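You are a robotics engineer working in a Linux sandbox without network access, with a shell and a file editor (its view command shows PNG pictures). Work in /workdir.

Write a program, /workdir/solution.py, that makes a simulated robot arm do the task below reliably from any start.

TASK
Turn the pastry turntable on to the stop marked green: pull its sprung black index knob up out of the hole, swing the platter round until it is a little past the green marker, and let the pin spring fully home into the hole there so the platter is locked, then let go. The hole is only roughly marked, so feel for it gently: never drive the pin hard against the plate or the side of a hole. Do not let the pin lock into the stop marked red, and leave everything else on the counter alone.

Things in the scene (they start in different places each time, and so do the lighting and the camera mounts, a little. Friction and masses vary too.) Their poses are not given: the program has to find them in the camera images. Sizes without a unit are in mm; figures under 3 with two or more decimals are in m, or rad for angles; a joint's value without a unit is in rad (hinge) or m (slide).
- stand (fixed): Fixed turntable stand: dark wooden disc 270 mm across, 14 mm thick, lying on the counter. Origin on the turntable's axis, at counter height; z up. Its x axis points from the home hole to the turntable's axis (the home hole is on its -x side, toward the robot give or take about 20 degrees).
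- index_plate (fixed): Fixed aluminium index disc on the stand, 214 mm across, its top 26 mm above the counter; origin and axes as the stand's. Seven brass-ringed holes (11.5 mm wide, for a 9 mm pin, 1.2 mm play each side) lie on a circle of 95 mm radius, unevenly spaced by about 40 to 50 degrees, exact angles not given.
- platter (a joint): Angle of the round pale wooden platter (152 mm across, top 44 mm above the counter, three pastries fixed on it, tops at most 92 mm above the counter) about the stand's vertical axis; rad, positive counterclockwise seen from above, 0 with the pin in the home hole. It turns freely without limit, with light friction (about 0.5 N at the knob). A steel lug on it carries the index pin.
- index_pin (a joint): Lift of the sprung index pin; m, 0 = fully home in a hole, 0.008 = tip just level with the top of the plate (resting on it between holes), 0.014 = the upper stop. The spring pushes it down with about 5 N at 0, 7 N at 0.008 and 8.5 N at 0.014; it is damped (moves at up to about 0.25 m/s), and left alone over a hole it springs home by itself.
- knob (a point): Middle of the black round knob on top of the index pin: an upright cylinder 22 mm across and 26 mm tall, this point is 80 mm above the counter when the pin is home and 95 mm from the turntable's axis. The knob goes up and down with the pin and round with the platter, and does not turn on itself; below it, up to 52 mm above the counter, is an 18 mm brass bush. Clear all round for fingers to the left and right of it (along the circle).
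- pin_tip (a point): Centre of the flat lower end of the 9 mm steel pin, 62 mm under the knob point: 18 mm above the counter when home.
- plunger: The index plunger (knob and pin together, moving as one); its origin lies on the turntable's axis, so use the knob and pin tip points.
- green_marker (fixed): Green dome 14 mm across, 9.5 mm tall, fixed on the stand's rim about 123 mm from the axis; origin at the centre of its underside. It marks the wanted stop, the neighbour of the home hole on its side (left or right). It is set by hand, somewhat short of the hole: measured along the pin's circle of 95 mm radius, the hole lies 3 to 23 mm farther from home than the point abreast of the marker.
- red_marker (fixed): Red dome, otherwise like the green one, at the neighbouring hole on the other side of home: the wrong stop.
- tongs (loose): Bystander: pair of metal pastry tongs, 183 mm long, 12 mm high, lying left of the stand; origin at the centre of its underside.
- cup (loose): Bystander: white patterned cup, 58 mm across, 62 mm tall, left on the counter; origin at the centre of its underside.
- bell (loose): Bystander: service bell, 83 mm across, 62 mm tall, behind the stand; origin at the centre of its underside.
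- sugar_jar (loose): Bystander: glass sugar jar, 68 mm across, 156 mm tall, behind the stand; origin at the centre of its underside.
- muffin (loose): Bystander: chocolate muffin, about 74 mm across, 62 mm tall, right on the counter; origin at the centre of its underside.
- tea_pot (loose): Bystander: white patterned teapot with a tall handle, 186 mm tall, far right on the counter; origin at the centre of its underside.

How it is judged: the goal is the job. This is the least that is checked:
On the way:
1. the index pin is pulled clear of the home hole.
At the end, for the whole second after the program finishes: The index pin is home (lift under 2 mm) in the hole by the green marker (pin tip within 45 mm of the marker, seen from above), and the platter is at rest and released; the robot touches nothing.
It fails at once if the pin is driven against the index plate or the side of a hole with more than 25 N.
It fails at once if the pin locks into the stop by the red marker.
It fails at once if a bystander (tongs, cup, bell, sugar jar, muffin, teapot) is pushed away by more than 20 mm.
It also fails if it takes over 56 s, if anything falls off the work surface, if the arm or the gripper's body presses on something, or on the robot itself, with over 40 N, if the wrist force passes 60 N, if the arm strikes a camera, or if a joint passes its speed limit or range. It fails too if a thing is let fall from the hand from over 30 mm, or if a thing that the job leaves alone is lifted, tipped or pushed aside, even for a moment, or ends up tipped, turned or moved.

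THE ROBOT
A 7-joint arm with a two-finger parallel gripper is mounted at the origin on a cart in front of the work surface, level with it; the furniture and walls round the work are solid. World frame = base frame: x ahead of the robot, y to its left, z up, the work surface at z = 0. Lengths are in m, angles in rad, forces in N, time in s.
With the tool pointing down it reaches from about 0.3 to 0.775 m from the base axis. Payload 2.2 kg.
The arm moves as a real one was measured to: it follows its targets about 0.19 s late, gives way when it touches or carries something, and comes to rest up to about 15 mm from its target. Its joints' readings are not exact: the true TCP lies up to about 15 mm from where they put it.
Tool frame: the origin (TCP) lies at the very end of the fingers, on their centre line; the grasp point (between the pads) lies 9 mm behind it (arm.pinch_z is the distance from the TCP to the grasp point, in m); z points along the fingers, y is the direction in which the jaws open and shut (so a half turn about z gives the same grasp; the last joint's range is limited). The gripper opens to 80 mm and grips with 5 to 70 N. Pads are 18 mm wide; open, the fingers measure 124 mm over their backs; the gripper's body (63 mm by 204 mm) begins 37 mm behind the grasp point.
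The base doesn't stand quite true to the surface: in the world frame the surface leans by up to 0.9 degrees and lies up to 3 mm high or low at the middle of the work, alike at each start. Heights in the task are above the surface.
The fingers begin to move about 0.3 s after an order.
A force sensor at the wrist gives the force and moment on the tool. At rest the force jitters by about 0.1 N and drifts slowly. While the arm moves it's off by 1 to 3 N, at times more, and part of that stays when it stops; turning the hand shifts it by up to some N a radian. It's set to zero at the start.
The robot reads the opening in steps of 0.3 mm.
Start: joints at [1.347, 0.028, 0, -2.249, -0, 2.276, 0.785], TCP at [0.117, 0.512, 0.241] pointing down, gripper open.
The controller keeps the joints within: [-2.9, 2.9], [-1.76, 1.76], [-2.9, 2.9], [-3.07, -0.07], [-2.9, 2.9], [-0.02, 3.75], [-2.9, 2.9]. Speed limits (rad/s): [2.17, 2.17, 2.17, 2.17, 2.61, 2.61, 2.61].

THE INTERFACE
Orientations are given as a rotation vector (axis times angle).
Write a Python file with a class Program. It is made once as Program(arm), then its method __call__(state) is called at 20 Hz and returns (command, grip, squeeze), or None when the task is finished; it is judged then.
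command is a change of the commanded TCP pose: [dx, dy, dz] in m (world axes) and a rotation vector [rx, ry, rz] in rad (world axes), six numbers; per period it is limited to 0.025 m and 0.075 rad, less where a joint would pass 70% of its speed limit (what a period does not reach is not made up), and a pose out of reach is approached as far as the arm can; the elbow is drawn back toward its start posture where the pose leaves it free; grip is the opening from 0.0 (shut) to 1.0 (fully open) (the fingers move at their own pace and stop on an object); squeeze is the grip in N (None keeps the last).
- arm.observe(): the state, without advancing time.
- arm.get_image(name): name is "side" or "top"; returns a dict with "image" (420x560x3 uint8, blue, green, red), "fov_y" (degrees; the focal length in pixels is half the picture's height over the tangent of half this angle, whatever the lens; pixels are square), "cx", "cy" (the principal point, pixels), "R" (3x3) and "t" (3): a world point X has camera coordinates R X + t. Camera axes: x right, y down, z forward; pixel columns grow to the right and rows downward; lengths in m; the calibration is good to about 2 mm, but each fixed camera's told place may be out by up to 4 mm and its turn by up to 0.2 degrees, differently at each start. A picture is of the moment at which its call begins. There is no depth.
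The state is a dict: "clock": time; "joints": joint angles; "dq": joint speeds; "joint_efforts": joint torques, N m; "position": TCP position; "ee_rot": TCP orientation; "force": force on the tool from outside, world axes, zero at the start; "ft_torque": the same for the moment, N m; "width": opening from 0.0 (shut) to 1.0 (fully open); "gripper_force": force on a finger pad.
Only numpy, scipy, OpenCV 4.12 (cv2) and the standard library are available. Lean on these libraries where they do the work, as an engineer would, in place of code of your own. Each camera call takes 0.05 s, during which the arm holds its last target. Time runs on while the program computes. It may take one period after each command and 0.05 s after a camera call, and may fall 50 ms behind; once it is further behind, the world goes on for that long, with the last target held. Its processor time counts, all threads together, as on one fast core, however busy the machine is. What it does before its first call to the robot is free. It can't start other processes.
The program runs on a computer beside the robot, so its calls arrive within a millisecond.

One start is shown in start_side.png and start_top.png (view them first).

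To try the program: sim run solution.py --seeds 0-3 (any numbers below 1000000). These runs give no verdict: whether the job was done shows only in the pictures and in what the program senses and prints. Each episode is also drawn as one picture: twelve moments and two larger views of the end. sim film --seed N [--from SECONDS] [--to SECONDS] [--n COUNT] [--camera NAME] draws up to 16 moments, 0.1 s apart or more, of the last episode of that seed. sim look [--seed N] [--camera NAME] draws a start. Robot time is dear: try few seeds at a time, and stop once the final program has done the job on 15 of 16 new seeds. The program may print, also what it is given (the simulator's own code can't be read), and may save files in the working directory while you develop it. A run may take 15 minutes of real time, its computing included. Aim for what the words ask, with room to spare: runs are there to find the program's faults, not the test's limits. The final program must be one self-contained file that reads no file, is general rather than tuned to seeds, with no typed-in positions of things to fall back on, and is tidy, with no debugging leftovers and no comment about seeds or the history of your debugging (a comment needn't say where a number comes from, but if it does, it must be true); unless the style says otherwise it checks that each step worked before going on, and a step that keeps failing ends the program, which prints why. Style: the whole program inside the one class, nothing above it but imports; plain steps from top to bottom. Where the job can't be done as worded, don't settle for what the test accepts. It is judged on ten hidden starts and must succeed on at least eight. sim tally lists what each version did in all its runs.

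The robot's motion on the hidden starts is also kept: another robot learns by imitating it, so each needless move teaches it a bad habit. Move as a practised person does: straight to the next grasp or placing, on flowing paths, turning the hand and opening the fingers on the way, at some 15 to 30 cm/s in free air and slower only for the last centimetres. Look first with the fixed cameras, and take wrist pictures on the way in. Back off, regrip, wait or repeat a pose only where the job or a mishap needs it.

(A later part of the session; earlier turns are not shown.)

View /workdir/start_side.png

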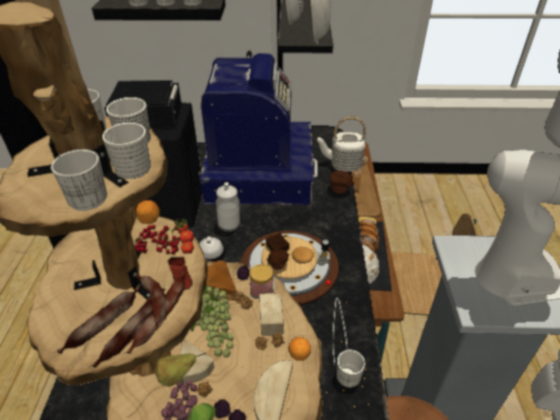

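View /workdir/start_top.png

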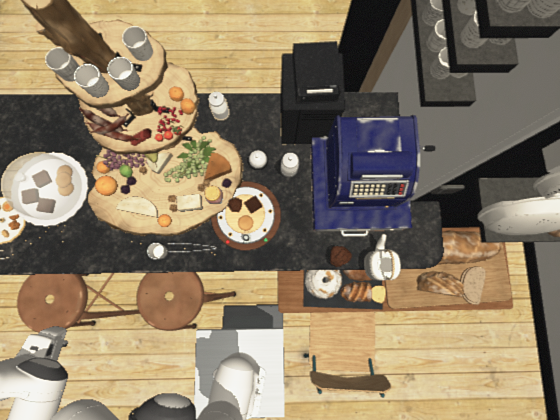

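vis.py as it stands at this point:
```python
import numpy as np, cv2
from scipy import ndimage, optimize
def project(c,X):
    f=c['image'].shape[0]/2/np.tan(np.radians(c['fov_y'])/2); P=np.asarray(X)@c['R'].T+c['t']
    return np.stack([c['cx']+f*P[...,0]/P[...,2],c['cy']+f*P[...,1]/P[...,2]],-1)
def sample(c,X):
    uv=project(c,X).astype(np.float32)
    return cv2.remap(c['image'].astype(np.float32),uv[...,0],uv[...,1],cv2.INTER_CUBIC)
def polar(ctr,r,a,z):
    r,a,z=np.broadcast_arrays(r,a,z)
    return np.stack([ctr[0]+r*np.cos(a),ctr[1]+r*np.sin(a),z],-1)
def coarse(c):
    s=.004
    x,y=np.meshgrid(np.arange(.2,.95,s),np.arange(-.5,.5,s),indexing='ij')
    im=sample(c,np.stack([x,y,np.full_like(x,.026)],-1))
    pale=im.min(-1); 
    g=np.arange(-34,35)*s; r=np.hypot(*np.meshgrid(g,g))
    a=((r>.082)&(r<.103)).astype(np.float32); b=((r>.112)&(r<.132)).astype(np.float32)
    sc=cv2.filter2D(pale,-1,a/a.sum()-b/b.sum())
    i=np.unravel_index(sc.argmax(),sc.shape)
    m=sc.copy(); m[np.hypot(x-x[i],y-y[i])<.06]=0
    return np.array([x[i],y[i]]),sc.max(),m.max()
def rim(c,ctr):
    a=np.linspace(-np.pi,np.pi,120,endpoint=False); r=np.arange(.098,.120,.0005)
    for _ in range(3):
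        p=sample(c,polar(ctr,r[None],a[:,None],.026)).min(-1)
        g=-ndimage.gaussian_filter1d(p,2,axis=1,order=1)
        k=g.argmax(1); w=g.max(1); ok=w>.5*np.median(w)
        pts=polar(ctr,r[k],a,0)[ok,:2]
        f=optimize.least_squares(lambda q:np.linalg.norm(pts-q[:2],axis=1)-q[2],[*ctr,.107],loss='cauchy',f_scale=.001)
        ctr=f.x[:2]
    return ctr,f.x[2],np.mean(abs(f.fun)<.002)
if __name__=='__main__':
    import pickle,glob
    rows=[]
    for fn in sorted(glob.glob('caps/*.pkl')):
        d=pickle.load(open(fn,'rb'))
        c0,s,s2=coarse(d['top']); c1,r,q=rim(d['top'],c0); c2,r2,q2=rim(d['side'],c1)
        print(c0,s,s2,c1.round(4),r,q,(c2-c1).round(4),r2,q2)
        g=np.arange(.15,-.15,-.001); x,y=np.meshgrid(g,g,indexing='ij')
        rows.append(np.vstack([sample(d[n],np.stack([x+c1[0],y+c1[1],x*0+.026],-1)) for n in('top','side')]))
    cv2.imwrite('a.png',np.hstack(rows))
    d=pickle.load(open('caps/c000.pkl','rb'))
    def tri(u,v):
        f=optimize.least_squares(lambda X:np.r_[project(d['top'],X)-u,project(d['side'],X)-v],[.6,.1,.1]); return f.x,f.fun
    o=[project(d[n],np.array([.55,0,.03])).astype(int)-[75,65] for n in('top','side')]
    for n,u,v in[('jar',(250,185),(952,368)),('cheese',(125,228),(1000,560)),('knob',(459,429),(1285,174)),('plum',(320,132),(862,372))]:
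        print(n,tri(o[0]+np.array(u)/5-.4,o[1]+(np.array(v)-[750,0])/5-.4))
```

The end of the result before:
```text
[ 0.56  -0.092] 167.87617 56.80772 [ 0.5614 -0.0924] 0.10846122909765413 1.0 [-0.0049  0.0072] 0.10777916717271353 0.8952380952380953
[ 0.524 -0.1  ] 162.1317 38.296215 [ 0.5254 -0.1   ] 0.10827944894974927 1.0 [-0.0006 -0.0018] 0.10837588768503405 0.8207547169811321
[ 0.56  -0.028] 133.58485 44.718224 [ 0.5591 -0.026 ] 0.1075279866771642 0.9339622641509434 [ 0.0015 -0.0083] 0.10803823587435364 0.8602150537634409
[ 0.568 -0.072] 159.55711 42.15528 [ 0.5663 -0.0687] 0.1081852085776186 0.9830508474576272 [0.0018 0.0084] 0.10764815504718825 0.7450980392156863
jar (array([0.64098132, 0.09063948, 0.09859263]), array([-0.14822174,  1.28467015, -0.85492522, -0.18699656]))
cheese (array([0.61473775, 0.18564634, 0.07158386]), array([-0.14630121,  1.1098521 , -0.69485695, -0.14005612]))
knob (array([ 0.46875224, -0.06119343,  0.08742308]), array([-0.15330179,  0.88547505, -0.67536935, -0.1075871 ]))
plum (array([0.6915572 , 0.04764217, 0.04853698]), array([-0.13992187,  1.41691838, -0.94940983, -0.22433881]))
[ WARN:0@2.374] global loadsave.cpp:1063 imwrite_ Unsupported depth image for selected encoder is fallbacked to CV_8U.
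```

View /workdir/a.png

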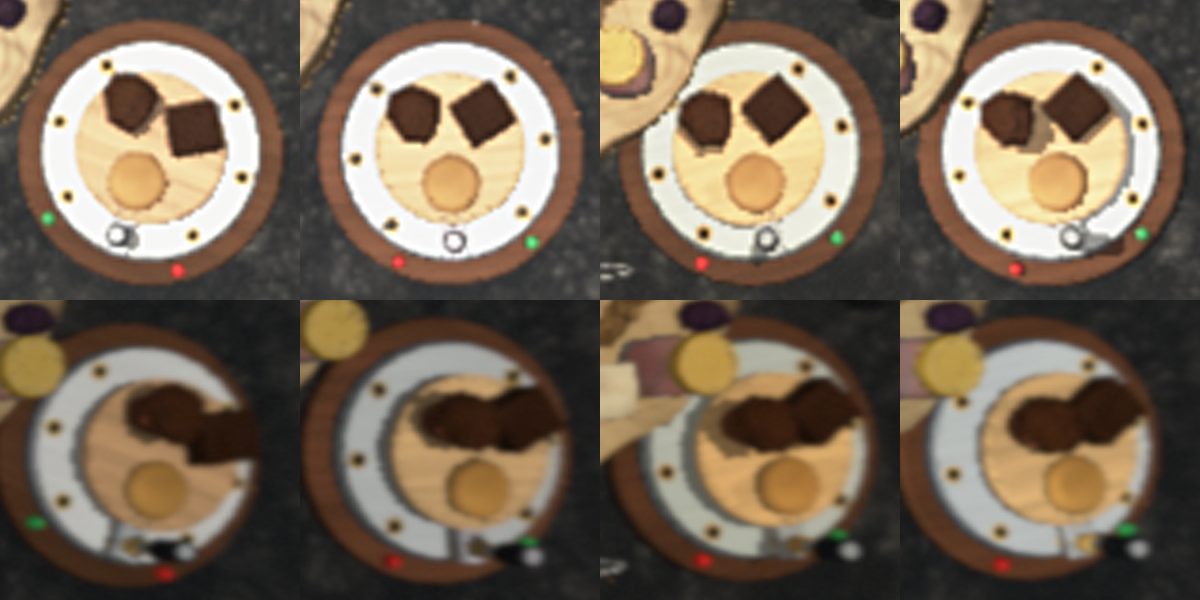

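```bash
cd /workdir; cat > vis2.py <<'E'
from vis import *
def marker(c,ctr,ch):
    a=np.radians(np.arange(90,270,.25)); r=np.arange(.113,.1335,.001)
    p=sample(c,polar(ctr,r[None],a[:,None],.020))
    s=p[...,ch]-(np.delete(p,ch,-1).max(-1) if ch==1 else 2*p[...,1]-p[...,0]*0)
    s=ndimage.gaussian_filter(s,(3,2))
    i=np.unravel_index(s.argmax(),s.shape)
    return a[i[0]],r[i[1]],s.max()
def ringscore(c,ctrs,z,rad):
    t=np.linspace(0,2*np.pi,16,endpoint=False)
    P=ctrs[:,None,:]+np.stack([rad*np.cos(t),rad*np.sin(t),0*t],-1)[None]; P[...,2]=z
    return sample(c,P)
if __name__=='__main__':
    import pickle,glob
    import matplotlib; matplotlib.use('agg'); import matplotlib.pyplot as plt
    fs=sorted(glob.glob('caps/*.pkl'))
    for fn in fs:
        d=pickle.load(open(fn,'rb')); c=d['top']
        c1=rim(c,coarse(c)[0])[0]; c2=rim(d['side'],c1)[0]
        g=marker(c,c1,1); r=marker(c,c1,2); print(np.degrees([g[0],r[0]]),g[1:],r[1:])
        a=np.arange(min(g[0],r[0])+.3,max(g[0],r[0])-.3,.004)
        K=polar(c1,.095,a,.09)
        s=np.median(ringscore(c,K,.09,.0105).mean(-1),1)
        print(' knob top',np.degrees(a[s.argmin()]),s.min(),np.median(s))
        K=polar(c2,.095,a,.09)
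        s=np.mean([ringscore(d['side'],K,z,.007).max(-1).mean(1) for z in (.070,.076)],0)
        print(' knob side',np.degrees(a[s.argmin()]),s.min(),np.median(s))
        a=np.radians(np.arange(0,360,.2))
        for cc,ct in((c,c1),(d['side'],c2)):
            K=polar(ct,.095,a,.026)
            s=ringscore(cc,K,.026,.002)[...,2].mean(1)/np.median(ringscore(cc,K,.026,.009)[...,2],1)
            from scipy.signal import find_peaks
            k=find_peaks(-s,height=-.75,distance=50)[0]; print(' holes',np.degrees(a[k]).round(1),s[k].round(2))
E
python3 -c "import matplotlib" ; sed -i '/matplotlib/d' vis2.py; python3 vis2.py
cat > exp1.py <<'E'
import numpy as np, pickle, sys, os
sys.path.insert(0,'/workdir')
from scipy.spatial.transform import Rotation as Ro
E
cat vis.py | sed '/^if __name__/,$d' >> exp1.py; cat vis2.py | sed '/^if __name__/,$d;1d' >> exp1.py
cat >> exp1.py <<'E'
class Program:
    def __init__(s,arm):
        s.arm=arm; s.log=[]; s.im=[]; s.g=s.run()
    def __call__(s,st):
        s.st=st; return next(s.g,None)
    def snap(s):
        for n in('side','top'):
            st=s.arm.observe(); s.im.append((n,st,s.arm.get_image(n)))
    def go(s,p,R,T,grip,hold=0):
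        p0,R0=s.p.copy(),s.R; rv=(R*R0.inv()).as_rotvec(); n=int(T*20)
        for i in range(1,n+1+hold):
            u=min(i/n,1); u=u*u*(3-2*u); q=p0+u*(p-p0); Q=Ro.from_rotvec(u*rv)*R0
            cmd=np.r_[q-s.p,(Q*s.R.inv()).as_rotvec()]; s.p,s.R=q,Q
            s.log.append((dict(s.st),q,Q.as_rotvec(),grip)); yield cmd,grip,20
    def run(s):
        s.snap(); c=s.im[1][2]
        c1=rim(c,coarse(c)[0])[0]; g=marker(c,c1,1); r=marker(c,c1,2)
        a=np.arange(min(g[0],r[0])+.3,max(g[0],r[0])-.3,.004)
        a=a[np.median(ringscore(c,polar(c1,.095,a,.09),.09,.0105).mean(-1),1).argmin()]
        k=polar(c1,.095,a,.08); print(c1,a,k)
        s.p=s.st['position'].copy(); s.R=Ro.from_rotvec(s.st['ee_rot'])
        R=Ro.from_euler('z',a-np.pi)*Ro.from_euler('x',np.pi)
        yield from s.go(k+[-.04,.08,.08],R,2.6,1,15); s.snap()
        yield from s.go(k+[0,0,.04],R,1,1,15); s.snap()
        yield from s.go(k+[0,0,.04],R,.1,.6,15); s.snap()
        yield from s.go(k+[0,0,.04],R,.1,0,25); s.snap()
        yield from s.go(k+[0,0,.04],R,.1,1,25)
        yield from s.go(k+[0,0,-.005],R,1,1,15); s.snap()
        yield from s.go(k+[.01,0,-.005],R,1.5,1,15)
        yield from s.go(k+[0,0,-.005],R,1.5,1,15)
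        yield from s.go(k+[0,0.01,-.005],R,1.5,1,15)
        yield from s.go(k+[0,0.01,.005],R,1.5,1,15)
        pickle.dump((s.log,s.im,k),open('e1_%d.pkl'%(k[0]*1e4),'wb'))
E
sim run exp1.py --seeds 0; ls . pics
```

```text
[123.   192.75] (np.float64(0.12300000000000001), np.float32(86.47158)) (np.float64(0.12300000000000001), np.float32(96.230354))
 knob top 164.71132748552395 146.25049 246.65057
 knob side 162.19031318694832 26.675024 73.63256
 holes [ 27.   72.4 119.2 153.4 164.4 206.4 253.6 298. ] [0.33 0.36 0.37 0.75 0.49 0.35 0.3  0.33]
 holes [ 27.4  73.  119.8 188.2 207. ] [0.52 0.53 0.58 0.22 0.52]
[221.5  155.25] (np.float64(0.12300000000000001), np.float32(92.93048)) (np.float64(0.12300000000000001), np.float32(91.74248))
 knob top 182.75197416627952 155.96407 246.85349
 knob side 183.2103404023842 22.124727 54.175182
 holes [ 50.4  95.2 141.6 177.6 187.8 229.6 276.6 321.2] [0.34 0.33 0.33 0.74 0.6  0.41 0.35 0.31]
 holes [ 50.   95.4 142.8 180.8 194.2 229.2 320.6] [0.47 0.46 0.48 0.68 0.68 0.6  0.61]
[224.5 156. ] (np.float64(0.12300000000000001), np.float32(88.55888)) (np.float64(0.12300000000000001), np.float32(101.0723))
 knob top 191.2942001800587 118.892 215.62576
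 knob side 191.52338329811104 21.806578 66.419044
 holes [ 42.2  66.  104.4 150.8 184.6 195.4 238.  284.8 329.6] [0.67 0.69 0.23 0.23 0.57 0.46 0.29 0.28 0.3 ]
 holes [104.6 151.6 237.4 285.  315.4 330.4] [0.47 0.47 0.63 0.72 0.69 0.59]
[227.75 163.75] (np.float64(0.12300000000000001), np.float32(88.68038)) (np.float64(0.12300000000000001), np.float32(92.92488))
 knob top 193.31462222875047 132.97858 169.39384
 knob side 193.77298846485513 23.117811 61.99341
 holes [ 60.2 105.4 152.4 189.4 200.  239.8 286.  330.6] [0.35 0.4  0.3  0.53 0.71 0.35 0.34 0.38]
 holes [ 59.6 106.2 153.6 239.4 330.8] [0.61 0.58 0.6  0.73 0.59]
seed 0: ran (21.3 s)
  peaks (forces smoothed over 0.04 s; joint_speed as a share of its limit): {'wrist_N': 0.76, 'joint_speed': 0.3}
  printed:
    [ 0.56144469 -0.09241496] 2.8707549799530256 [ 0.46990771 -0.06699879  0.08      ]
seed 0 drawn, picture: /workdir/pics/film_5_0.png
1 run
.:
a.png
b.png
cap.py
caps
e1_4699.pkl
exp1.py
pics
start_side.png
start_top.png
v.py
vis.py
vis2.py

pics:
film_5_0.png
Traceback (most recent call last):
  File "<string>", line 1, in <module>
    import matplotlib
ModuleNotFoundError: No module named 'matplotlib'
```

```bash
cd /workdir; cat > v2.py <<'E'
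import pickle,sys
from vis import *
from scipy.spatial.transform import Rotation as Ro
np.set_printoptions(suppress=True,precision=1,linewidth=200)
log,im,k=pickle.load(open(sys.argv[1],'rb'))
out={'side':[],'top':[]}
for n,st,c in im:
    u=project(c,k+[0,0.02,.06]).astype(int); S=4
    o=u-[60,60]
    t=cv2.resize(c['image'][o[1]:o[1]+120,o[0]:o[0]+120],None,fx=S,fy=S,interpolation=cv2.INTER_CUBIC)
    R=Ro.from_rotvec(st['ee_rot']).as_matrix()
    for s in(-1,0,1):
        p=(project(c,st['position']+R[:,1]*s*.04*st['width'])-o+.5)*S
        cv2.circle(t,tuple(p.astype(int)),2,(255,0,255),-1)
    out[n].append(t)
for n,f in(('side','a.png'),('top','b.png')): cv2.imwrite(f,np.vstack([np.hstack(out[n][:3]),np.hstack(out[n][3:6])]))
for st,q,Q,g in log[::3]:
    print('%.2f'%st['clock'],q*1e3,(st['position']-q)*1e3,np.degrees((Ro.from_rotvec(st['ee_rot'])*Ro.from_rotvec(Q).inv()).as_rotvec()),st['force'],st['ft_torque']*100,g,round(st['width']*80,1))
E
python3 v2.py e1_4699.pkl
```

View /workdir/a.png

View /workdir/b.png

View /workdir/pics/film_5_0.png

```text
0.00 [117.7 511.5 241.9] [-0.3  0.5  0.1] [ 0.  -0.   0.1] [0. 0. 0.] [-0.2 -0.1 -0.3] 1 80.0
0.25 [122.6 503.7 240.6] [-5.2  8.4  1.4] [ 0.  -0.   1.6] [-0.2 -0.1  0.1] [-0.2  0.9 -0.4] 1 80.0
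0.40 [132.8 487.4 237.9] [-12.8  23.5   3.4] [-0.1  0.   4.3] [-0.7  0.5  0.7] [5.3 4.3 0.9] 1 80.0
0.55 [147.6 463.8 234.1] [-19.1  38.6   3.2] [-0.7  0.2  6.8] [-0.6  0.8 -0.7] [9.5 3.7 0.3] 1 80.0
0.70 [166.2 434.1 229.2] [-23.6  50.5   3.3] [-1.2  0.5  8.8] [-0.9  0.6 -0. ] [ 9.4  1.5 -0.1] 1 80.0
0.85 [187.9 399.4 223.5] [-27.   60.    4.2] [-1.3  0.7 10.4] [ 0.2 -0.3  0.1] [ 8.  -1.2 -0.2] 1 80.0
1.00 [212.  360.9 217.2] [-29.9  66.7   5.3] [-1.2  1.1 11.5] [ 0.3  0.5 -0.7] [ 7.7 -1.1 -0.4] 1 80.0
1.15 [237.9 319.7 210.4] [-31.5  70.5   6.2] [-1.2  1.3 12.4] [ 0.8  0.2 -0.1] [ 6.6 -3.6 -0.2] 1 80.0
1.30 [264.6 276.9 203.4] [-32.4  71.7   6.9] [-1.1  1.4 13. ] [-0.4 -0.2 -0.3] [ 5.1 -5.  -0.2] 1 80.0
1.45 [291.6 233.8 196.3] [-32.9  70.9   7.5] [-1.   1.5 13.2] [ 0.6 -1.2 -0.2] [ 2.7 -6.9 -0.5] 1 80.0
1.60 [318.2 191.4 189.3] [-33.1  68.3   8.1] [-0.7  1.5 13.1] [0.9 0.4 0. ] [ 1.5 -8.2 -0.9] 1 80.0
1.75 [343.5 151.  182.7] [-33.   64.3   8.6] [-0.4  1.4 12.7] [ 1.1 -0.1 -0.5] [-1.3 -6.9 -0.9] 1 80.0
1.90 [366.9 113.6 176.5] [-32.9  59.   10.2] [ 0.1  1.2 12. ] [ 1.6 -1.2 -0.2] [-5.6 -8.5 -1.1] 1 80.0
2.05 [387.7  80.5 171.1] [-33.2  52.5  12.2] [ 0.7  0.8 10.9] [ 2.2 -1.2  0.2] [ -6.2 -10.   -2. ] 1 80.0
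2.20 [405.1  52.7 166.5] [-33.4  43.9  11.4] [0.9 0.4 9.6] [ 0.  -1.7 -0.1] [-7.3 -4.4 -0.9] 1 80.0
2.35 [418.4  31.4 163. ] [-29.5  33.6  10.5] [0.5 0.2 8.2] [ 1.2 -1.8 -0.4] [-10.5  -6.   -1.5] 1 80.0
2.50 [426.9  17.8 160.8] [-22.9  22.5   9. ] [0.2 0.2 6.2] [ 0.9 -1.9 -0.3] [-9.2 -7.5 -2.4] 1 80.0
2.65 [429.9  13.  160. ] [-14.3   9.8   6.2] [0.  0.3 3.7] [ 1.6 -1.8 -0.1] [-8.4 -7.5 -1.2] 1 80.0
2.80 [429.9  13.  160. ] [-7.2 -1.   3.2] [-0.2  0.5  1.7] [ 1.7 -2.1 -0.5] [-11.1  -8.7  -2. ] 1 80.0
2.95 [429.9  13.  160. ] [-4.8 -3.5  1.5] [-0.3  0.6  1.1] [ 1.3 -1.6 -0.1] [-5.6 -7.1 -1.7] 1 80.0
3.10 [429.9  13.  160. ] [-4.5 -2.4  1. ] [-0.4  0.7  1.1] [ 1.3 -1.1 -0.1] [-2.4 -7.6 -1.8] 1 80.0
3.25 [429.9  13.  160. ] [-4.4 -1.8  1.2] [-0.4  0.7  1. ] [ 1.2 -1.6  0. ] [-2.9 -6.7 -1.5] 1 80.0
3.40 [429.9  13.  160. ] [-4.4 -1.9  1.4] [-0.4  0.6  1. ] [ 1.1 -1.6 -0. ] [-3.9 -5.9 -1.2] 1 80.0
3.65 [432.3   8.1 157.6] [-6.7  2.7  4. ] [-0.4  0.6  0.8] [ 0.9 -1.4 -0.1] [-2.8 -6.3 -2. ] 1 80.0
3.80 [438.5  -4.3 151.4] [-12.5  13.9   9.7] [-0.4  0.6  0.6] [ 0.9 -1.3  0.1] [ 0.8 -3.7 -1.4] 1 80.0
3.95 [446.9 -21.  143. ] [-17.8  23.8  15.5] [-0.4  0.4  0.1] [ 0.6 -0.7 -0. ] [ 1.9 -1.6 -2.2] 1 80.0
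4.10 [455.8 -38.8 134.1] [-20.6  27.6  18.8] [-0.3  0.3 -0.1] [ 1.  -1.6  0.1] [-0.8 -3.5 -0.8] 1 80.0
4.25 [463.7 -54.5 126.2] [-20.5  25.5  18.8] [-0.2  0.3 -0.2] [ 1.1 -1.9  0.4] [-3.7 -5.  -2.2] 1 80.0
4.40 [468.8 -64.8 121.1] [-17.3  17.9  15.3] [-0.3  0.3 -0.3] [ 0.4 -1.5 -0. ] [-7.2 -5.1 -0.9] 1 80.0
4.55 [469.9 -67.  120. ] [-11.4   6.    8.7] [-0.4  0.5 -0.3] [ 1.5 -1.4 -0.4] [-7.6 -6.9 -1.2] 1 80.0
4.70 [469.9 -67.  120. ] [-7.  -1.1  3.4] [-0.5  0.7 -0.2] [ 0.9 -2.  -0.1] [-7.6 -7.1 -1.1] 1 80.0
4.85 [469.9 -67.  120. ] [-5.2 -1.5  1.5] [-0.5  0.9 -0.1] [ 1.  -1.9 -0.3] [-3.8 -6.3 -1.5] 1 80.0
5.00 [469.9 -67.  120. ] [-4.6 -0.2  1.4] [-0.4  0.8 -0. ] [ 0.9 -1.5 -0.1] [-2.1 -5.5 -1.3] 1 80.0
5.15 [469.9 -67.  120. ] [-4.4  0.1  1.3] [-0.3  0.8 -0. ] [ 0.7 -1.6 -0.2] [-4.  -5.7 -1. ] 1 80.0
5.30 [469.9 -67.  120. ] [-4.4  0.1  1.2] [-0.3  0.8 -0.1] [ 1.  -1.5 -0.2] [-3.6 -5.8 -1. ] 0.6 80.0
5.55 [469.9 -67.  120. ] [-4.3  0.1  1.1] [-0.1  0.8 -0.1] [ 0.9 -1.8  0.2] [-5.4 -5.  -1.2] 0.6 80.0
5.70 [469.9 -67.  120. ] [-4.2  0.4  1. ] [-0.1  0.8 -0.1] [ 0.7 -1.5 -0.1] [-4.9 -5.3 -2. ] 0.6 80.0
5.85 [469.9 -67.  120. ] [-4.2  0.5  0.9] [-0.   0.8 -0.1] [ 0.9 -1.6 -0.2] [-4.1 -4.9 -1. ] 0.6 69.1
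6.00 [469.9 -67.  120. ] [-4.1  0.6  0.9] [ 0.1  0.8 -0.1] [ 1.2 -1.6  0. ] [-5.4 -6.3 -1.4] 0.6 54.6
6.15 [469.9 -67.  120. ] [-4.1  0.7  0.8] [ 0.1  0.8 -0.2] [ 1.1 -1.6 -0.3] [-4.2 -6.3 -1.3] 0.6 48.3
6.40 [469.9 -67.  120. ] [-4.   0.9  0.7] [ 0.2  0.8 -0.2] [ 0.9 -1.7 -0.2] [-5.  -5.4 -1.2] 0 48.0
6.55 [469.9 -67.  120. ] [-4.   0.9  0.7] [ 0.3  0.7 -0.2] [ 1.  -1.7 -0.2] [-4.9 -5.8 -0.9] 0 48.0
6.70 [469.9 -67.  120. ] [-4.   1.1  0.7] [ 0.3  0.7 -0.2] [ 1.  -1.5 -0.1] [-5.5 -6.  -1.8] 0 45.8
6.85 [469.9 -67.  120. ] [-3.9  1.2  0.6] [ 0.4  0.7 -0.2] [ 1.1 -1.5 -0. ] [-4.5 -5.3 -2.1] 0 32.4
7.00 [469.9 -67.  120. ] [-3.9  1.3  0.6] [ 0.4  0.7 -0.2] [ 0.9 -1.2 -0.1] [-5.6 -5.3 -0.8] 0 17.6
7.15 [469.9 -67.  120. ] [-3.9  1.4  0.5] [ 0.5  0.7 -0.2] [ 0.8 -1.5 -0.3] [-5.7 -4.9 -1.3] 0 3.0
7.30 [469.9 -67.  120. ] [-3.8  1.4  0.5] [ 0.5  0.7 -0.2] [ 1.  -1.4 -0.2] [-5.3 -5.2 -1.8] 0 0.5
7.45 [469.9 -67.  120. ] [-3.8  1.4  0.5] [ 0.6  0.7 -0.2] [ 1.1 -1.5 -0. ] [-6.2 -6.1 -1.8] 0 0.5
7.60 [469.9 -67.  120. ] [-3.8  1.4  0.5] [ 0.6  0.7 -0.2] [ 1.  -1.5 -0.2] [-5.9 -5.6 -1.2] 0 0.5
7.85 [469.9 -67.  120. ] [-3.8  1.3  0.4] [ 0.6  0.7 -0.1] [ 1.  -1.5 -0.3] [-5.9 -5.8 -1.6] 1 0.5
8.00 [469.9 -67.  120. ] [-3.8  1.2  0.4] [ 0.6  0.7 -0.1] [ 1.1 -1.3 -0.2] [-5.3 -6.1 -2. ] 1 0.5
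8.15 [469.9 -67.  120. ] [-3.8  1.3  0.4] [ 0.6  0.7 -0. ] [ 1.1 -1.2 -0.1] [-5.4 -6.3 -1.9] 1 2.5
8.30 [469.9 -67.  120. ] [-3.8  1.2  0.4] [ 0.6  0.7 -0. ] [ 1.3 -1.4 -0.3] [-5.9 -6.6 -2. ] 1 16.1
8.45 [469.9 -67.  120. ] [-3.8  1.2  0.4] [0.6 0.7 0. ] [ 1.1 -1.3  0.1] [-5.7 -5.5 -1.6] 1 30.9
8.60 [469.9 -67.  120. ] [-3.8  1.1  0.4] [0.6 0.7 0.1] [ 1.1 -1.4  0. ] [-5.3 -6.7 -1.5] 1 45.8
8.75 [469.9 -67.  120. ] [-3.8  1.1  0.4] [0.6 0.7 0.1] [ 1.  -1.4 -0.2] [-6.2 -5.9 -1.4] 1 60.8
8.90 [469.9 -67.  120. ] [-3.8  1.1  0.3] [0.6 0.7 0.1] [ 0.9 -1.4 -0.2] [-6.3 -5.8 -1.5] 1 75.7
9.05 [469.9 -67.  120. ] [-3.8  1.   0.3] [0.6 0.7 0.2] [ 1.  -1.6 -0.1] [-6.1 -4.5 -1.2] 1 79.7
9.20 [469.9 -67.  118.7] [-3.8  1.   1.6] [0.6 0.7 0.2] [ 1.  -1.5 -0.1] [-5.7 -5.5 -2.1] 1 80.0
9.35 [469.9 -67.  113. ] [-3.7  1.   7.4] [0.6 0.7 0.2] [ 1.1 -1.5 -0.1] [-4.8 -5.9 -2.3] 1 80.0
9.50 [469.9 -67.  104.2] [-3.2  0.9 15.2] [0.6 0.6 0.2] [ 0.8 -1.5  0.1] [-6.2 -6.3 -1.5] 1 80.0
9.65 [469.9 -67.   94.1] [-2.7  0.7 19.9] [0.5 0.4 0.2] [ 1.2 -2.1  0.5] [-6.8 -5.  -1.2] 1 80.0
9.80 [469.9 -67.   84.7] [-2.7  0.4 20. ] [0.4 0.4 0.2] [ 1.  -1.4  0.2] [-5.8 -5.4 -1.5] 1 80.0
9.95 [469.9 -67.   77.7] [-3.3  0.3 16.4] [0.3 0.5 0.2] [ 0.8 -1.4 -0.1] [-6.  -5.8 -1.1] 1 80.0
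10.10 [469.9 -67.   75. ] [-4.2  0.3  9.7] [0.3 0.6 0.2] [ 1.2 -1.5  0. ] [-4.6 -5.1 -0.9] 1 80.0
10.25 [469.9 -67.   75. ] [-5.   0.4  3.5] [0.3 0.7 0.2] [ 0.5 -1.5 -0.1] [-4.9 -5.8 -1.4] 1 80.0
10.40 [469.9 -67.   75. ] [-5.   0.4  1.6] [0.3 0.8 0.2] [ 0.9 -1.5 -0.1] [-5.7 -4.7 -2. ] 1 80.0
10.55 [469.9 -67.   75. ] [-4.4  0.4  1.9] [0.3 0.7 0.2] [ 1.1 -1.4  0.1] [-4.9 -6.  -1.6] 1 80.0
10.70 [469.9 -67.   75. ] [-4.1  0.4  2. ] [0.3 0.7 0.2] [ 1.2 -1.5  0. ] [-5.7 -5.5 -1.5] 1 80.0
10.85 [469.9 -67.   75. ] [-4.1  0.4  2. ] [0.3 0.7 0.2] [ 1.  -1.5 -0. ] [-5.4 -6.1 -1.9] 1 80.0
11.10 [470.2 -67.   75. ] [-4.4  0.4  2. ] [0.4 0.7 0.2] [ 1.  -1.7  0.1] [-4.6 -5.1 -1.9] 1 80.0
11.25 [470.9 -67.   75. ] [-5.1  0.5  2.1] [0.4 0.6 0.2] [ 0.9 -1.6 -0. ] [-4.8 -4.6 -0.8] 1 80.0
11.40 [472.1 -67.   75. ] [-5.8  0.5  2.3] [0.4 0.6 0.2] [ 0.8 -1.6  0.2] [-5.4 -5.4 -1.9] 1 80.0
11.55 [473.4 -67.   75. ] [-6.3  0.5  2.7] [0.4 0.5 0.2] [ 1.  -1.3  0. ] [-4.9 -4.1 -1. ] 1 80.0
11.70 [474.9 -67.   75. ] [-6.6  0.5  2.9] [0.4 0.4 0.3] [ 0.9 -1.6 -0.2] [-4.5 -5.  -2.1] 1 80.0
11.85 [476.4 -67.   75. ] [-6.6  0.5  3. ] [0.4 0.4 0.3] [ 0.9 -1.7  0. ] [-5.1 -4.8 -1.5] 1 80.0
12.00 [477.7 -67.   75. ] [-6.3  0.5  2.9] [0.4 0.3 0.3] [ 1.1 -1.6 -0.2] [-6.  -5.5 -1.5] 1 80.0
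12.15 [478.9 -67.   75. ] [-5.9  0.4  2.8] [0.3 0.2 0.4] [ 1.3 -1.6 -0.1] [-5.1 -4.3 -1.2] 1 80.0
12.30 [479.6 -67.   75. ] [-5.2  0.4  2.7] [0.3 0.1 0.4] [ 0.7 -1.3 -0.2] [-4.7 -3.9 -1.7] 1 80.0
12.45 [479.9 -67.   75. ] [-4.4  0.3  2.5] [0.3 0.1 0.4] [ 0.7 -1.5  0.1] [-5.1 -4.5 -1.9] 1 80.0
12.60 [479.9 -67.   75. ] [-3.7  0.3  2.4] [0.3 0.1 0.5] [ 1.3 -1.4  0.1] [-5.2 -4.3 -1.3] 1 80.0
12.75 [479.9 -67.   75. ] [-3.5  0.2  2.3] [0.3 0.1 0.5] [ 0.9 -1.5  0.1] [-4.  -4.1 -1.7] 1 80.0
12.90 [479.9 -67.   75. ] [-3.5  0.2  2.3] [0.3 0.1 0.5] [ 1.1 -1.2  0.1] [-3.4 -4.  -2. ] 1 80.0
13.05 [479.9 -67.   75. ] [-3.5  0.2  2.3] [0.3 0.1 0.5] [ 1.  -1.4 -0. ] [-4.3 -5.5 -1.6] 1 80.0
13.20 [479.9 -67.   75. ] [-3.5  0.2  2.3] [0.3 0.1 0.5] [ 1.1 -1.3  0.1] [-4.2 -5.  -2.1] 1 80.0
13.35 [479.6 -67.   75. ] [-3.2  0.2  2.3] [0.3 0.1 0.5] [ 1.  -1.4  0.1] [-3.8 -3.5 -1.4] 1 80.0
13.50 [478.9 -67.   75. ] [-2.4  0.2  2.3] [0.3 0.1 0.5] [ 1.1 -1.4 -0. ] [-4.5 -4.  -1.6] 1 80.0
13.65 [477.7 -67.   75. ] [-1.3  0.1  2.3] [0.3 0.1 0.5] [ 1.  -1.2 -0. ] [-4.5 -4.  -2.1] 1 80.0
13.80 [476.4 -67.   75. ] [ 0.  -0.1  2.3] [0.3 0.1 0.5] [ 0.9 -1.5  0. ] [-4.2 -4.5 -1.5] 1 80.0
13.95 [474.9 -67.   75. ] [ 1.5 -0.3  2.3] [0.3 0.1 0.5] [ 0.8 -1.3  0.1] [-5.3 -3.9 -1.6] 1 80.0
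14.10 [473.4 -67.   75. ] [ 2.9 -0.5  2.3] [0.3 0.1 0.5] [ 0.8 -1.3  0.3] [-4.5 -4.  -1.7] 1 80.0
14.25 [472.1 -67.   75. ] [ 4.  -0.7  2.1] [0.3 0.1 0.5] [ 0.9 -1.4  0.2] [-4.2 -4.7 -2. ] 1 80.0
14.40 [470.9 -67.   75. ] [ 4.1 -0.7  1.5] [0.3 0.2 0.5] [ 1.2 -1.7 -0.1] [-4.9 -4.7 -1.2] 1 80.0
14.55 [470.2 -67.   75. ] [ 3.6 -0.7  0.8] [0.4 0.3 0.5] [ 0.9 -1.6  0. ] [-5.4 -4.1 -1.8] 1 80.0
14.70 [469.9 -67.   75. ] [ 3.  -0.8  0.3] [0.4 0.4 0.5] [ 1.1 -1.7 -0. ] [-5.1 -4.1 -1.3] 1 80.0
14.85 [469.9 -67.   75. ] [ 2.5 -0.8  0. ] [0.4 0.5 0.5] [ 1.  -1.7 -0.1] [-5.8 -4.8 -1.4] 1 80.0
15.00 [469.9 -67.   75. ] [ 2.4 -0.8 -0.1] [0.4 0.5 0.5] [ 1.  -1.6 -0.2] [-5.7 -5.1 -1.6] 1 80.0
15.15 [469.9 -67.   75. ] [ 2.4 -0.8 -0.1] [0.4 0.5 0.5] [ 0.8 -1.6 -0.2] [-5.5 -5.2 -1.7] 1 80.0
15.30 [469.9 -67.   75. ] [ 2.4 -0.8 -0.1] [0.4 0.5 0.5] [ 1.1 -1.6 -0.2] [-4.9 -4.5 -1.4] 1 80.0
15.45 [469.9 -67.   75. ] [ 2.4 -0.8 -0.1] [0.4 0.5 0.5] [ 1.2 -1.5 -0. ] [-5.6 -4.9 -1.9] 1 80.0
15.60 [469.9 -66.7  75. ] [ 2.4 -1.1 -0.1] [0.4 0.5 0.5] [ 1.  -1.9  0.1] [-5.4 -5.  -1. ] 1 80.0
15.75 [469.9 -66.   75. ] [ 2.4 -1.7 -0.1] [0.4 0.5 0.5] [ 1.2 -1.7 -0.2] [-5.8 -5.  -1.6] 1 80.0
15.90 [469.9 -64.8  75. ] [ 2.4 -2.4 -0.1] [0.4 0.5 0.5] [ 1.1 -1.6 -0.2] [-5.7 -5.1 -1.7] 1 80.0
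16.05 [469.9 -63.5  75. ] [ 2.4 -3.  -0.1] [0.4 0.5 0.5] [ 0.8 -1.6 -0.1] [-5.  -5.3 -1.7] 1 80.0
16.20 [469.9 -62.   75. ] [ 2.4 -3.5 -0.2] [0.4 0.5 0.5] [ 1.  -1.6 -0.2] [-5.8 -5.2 -1. ] 1 80.0
16.35 [469.9 -60.5  75. ] [ 2.4 -3.8 -0.3] [0.4 0.5 0.5] [ 0.8 -1.6  0.1] [-5.8 -4.7 -1. ] 1 80.0
16.50 [469.9 -59.2  75. ] [ 2.4 -4.  -0.4] [0.4 0.6 0.5] [ 1.1 -1.4 -0.2] [-5.2 -6.5 -0.8] 1 80.0
16.65 [469.9 -58.   75. ] [ 2.3 -4.  -0.5] [0.5 0.6 0.5] [ 0.9 -1.4 -0. ] [-4.8 -5.1 -0.7] 1 80.0
16.80 [469.9 -57.3  75. ] [ 2.3 -3.8 -0.6] [0.5 0.6 0.4] [ 1.1 -1.4 -0. ] [-5.6 -4.7 -1.6] 1 80.0
16.95 [469.9 -57.   75. ] [ 2.3 -3.3 -0.7] [0.5 0.6 0.4] [ 1.1 -1.7 -0.2] [-5.9 -5.5 -1.2] 1 80.0
17.10 [469.9 -57.   75. ] [ 2.3 -2.9 -0.7] [0.5 0.6 0.4] [ 1.2 -1.4  0. ] [-4.5 -5.3 -1.9] 1 80.0
17.25 [469.9 -57.   75. ] [ 2.3 -2.8 -0.7] [0.5 0.6 0.4] [ 0.7 -1.5 -0.1] [-6.3 -5.3 -1.2] 1 80.0
17.40 [469.9 -57.   75. ] [ 2.3 -2.8 -0.7] [0.5 0.6 0.4] [ 0.8 -1.7  0.1] [-5.7 -5.1 -1.7] 1 80.0
17.55 [469.9 -57.   75. ] [ 2.3 -2.8 -0.7] [0.5 0.6 0.4] [ 1.2 -1.6 -0.2] [-5.6 -5.9 -1.4] 1 80.0
17.70 [469.9 -57.   75. ] [ 2.3 -2.8 -0.7] [0.5 0.6 0.4] [ 1.1 -1.6 -0.1] [-6.6 -5.1 -1.5] 1 80.0
17.85 [469.9 -57.   75.3] [ 2.3 -2.8 -1. ] [0.5 0.6 0.4] [ 0.9 -1.5 -0.4] [-5.8 -5.1 -0.4] 1 80.0
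18.00 [469.9 -57.   76. ] [ 2.3 -2.8 -1.8] [0.5 0.6 0.4] [ 1.1 -1.5  0.1] [-6.  -6.  -1.3] 1 80.0
18.15 [469.9 -57.   77.2] [ 2.3 -2.8 -2.9] [0.5 0.6 0.4] [ 1.2 -1.7 -0. ] [-5.9 -6.  -0.6] 1 80.0
18.30 [469.9 -57.   78.5] [ 2.3 -2.8 -4.3] [0.5 0.6 0.4] [ 1.2 -1.7 -0. ] [-5.7 -5.5 -1.3] 1 80.0
18.45 [469.9 -57.   80. ] [ 2.3 -2.8 -5.7] [0.5 0.6 0.4] [ 0.9 -1.7 -0.1] [-5.9 -5.3 -1.4] 1 80.0
18.60 [469.9 -57.   81.5] [ 2.4 -2.8 -7. ] [0.5 0.6 0.4] [ 0.7 -1.5  0. ] [-5.8 -5.5 -1.8] 1 80.0
18.75 [469.9 -57.   82.8] [ 3.  -2.9 -7.3] [0.5 0.5 0.4] [ 0.9 -1.6 -0.2] [-5.3 -3.6 -0.5] 1 80.0
18.90 [469.9 -57.   84. ] [ 3.8 -3.  -7. ] [0.5 0.3 0.4] [ 1.1 -1.7 -0.3] [-6.  -5.8 -1.8] 1 80.0
19.05 [469.9 -57.   84.7] [ 4.4 -3.  -6.4] [0.4 0.1 0.4] [ 1.3 -1.8 -0.1] [-5.5 -4.8 -2.3] 1 80.0
19.20 [469.9 -57.   85. ] [ 4.9 -3.1 -5.7] [0.4 0.  0.4] [ 1.1 -1.7  0. ] [-5.  -4.2 -2.1] 1 80.0
19.35 [469.9 -57.   85. ] [ 5.2 -3.1 -5.2] [ 0.4 -0.   0.4] [ 0.9 -1.5 -0.2] [-5.2 -3.6 -2.4] 1 80.0
19.50 [469.9 -57.   85. ] [ 5.3 -3.1 -5. ] [ 0.4 -0.1  0.4] [ 0.9 -1.5 -0.2] [-5.1 -3.7 -1.9] 1 80.0
19.65 [469.9 -57.   85. ] [ 5.3 -3.1 -5. ] [ 0.4 -0.1  0.4] [ 1.  -1.5 -0.2] [-5.  -4.4 -1.8] 1 80.0
19.80 [469.9 -57.   85. ] [ 5.3 -3.1 -5.1] [ 0.4 -0.1  0.4] [ 1.  -1.2 -0.1] [-4.8 -3.4 -1.7] 1 80.0
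19.95 [469.9 -57.   85. ] [ 5.3 -3.1 -5.1] [ 0.4 -0.1  0.4] [ 0.9 -1.6 -0.1] [-5.2 -4.3 -1.1] 1 80.0
```

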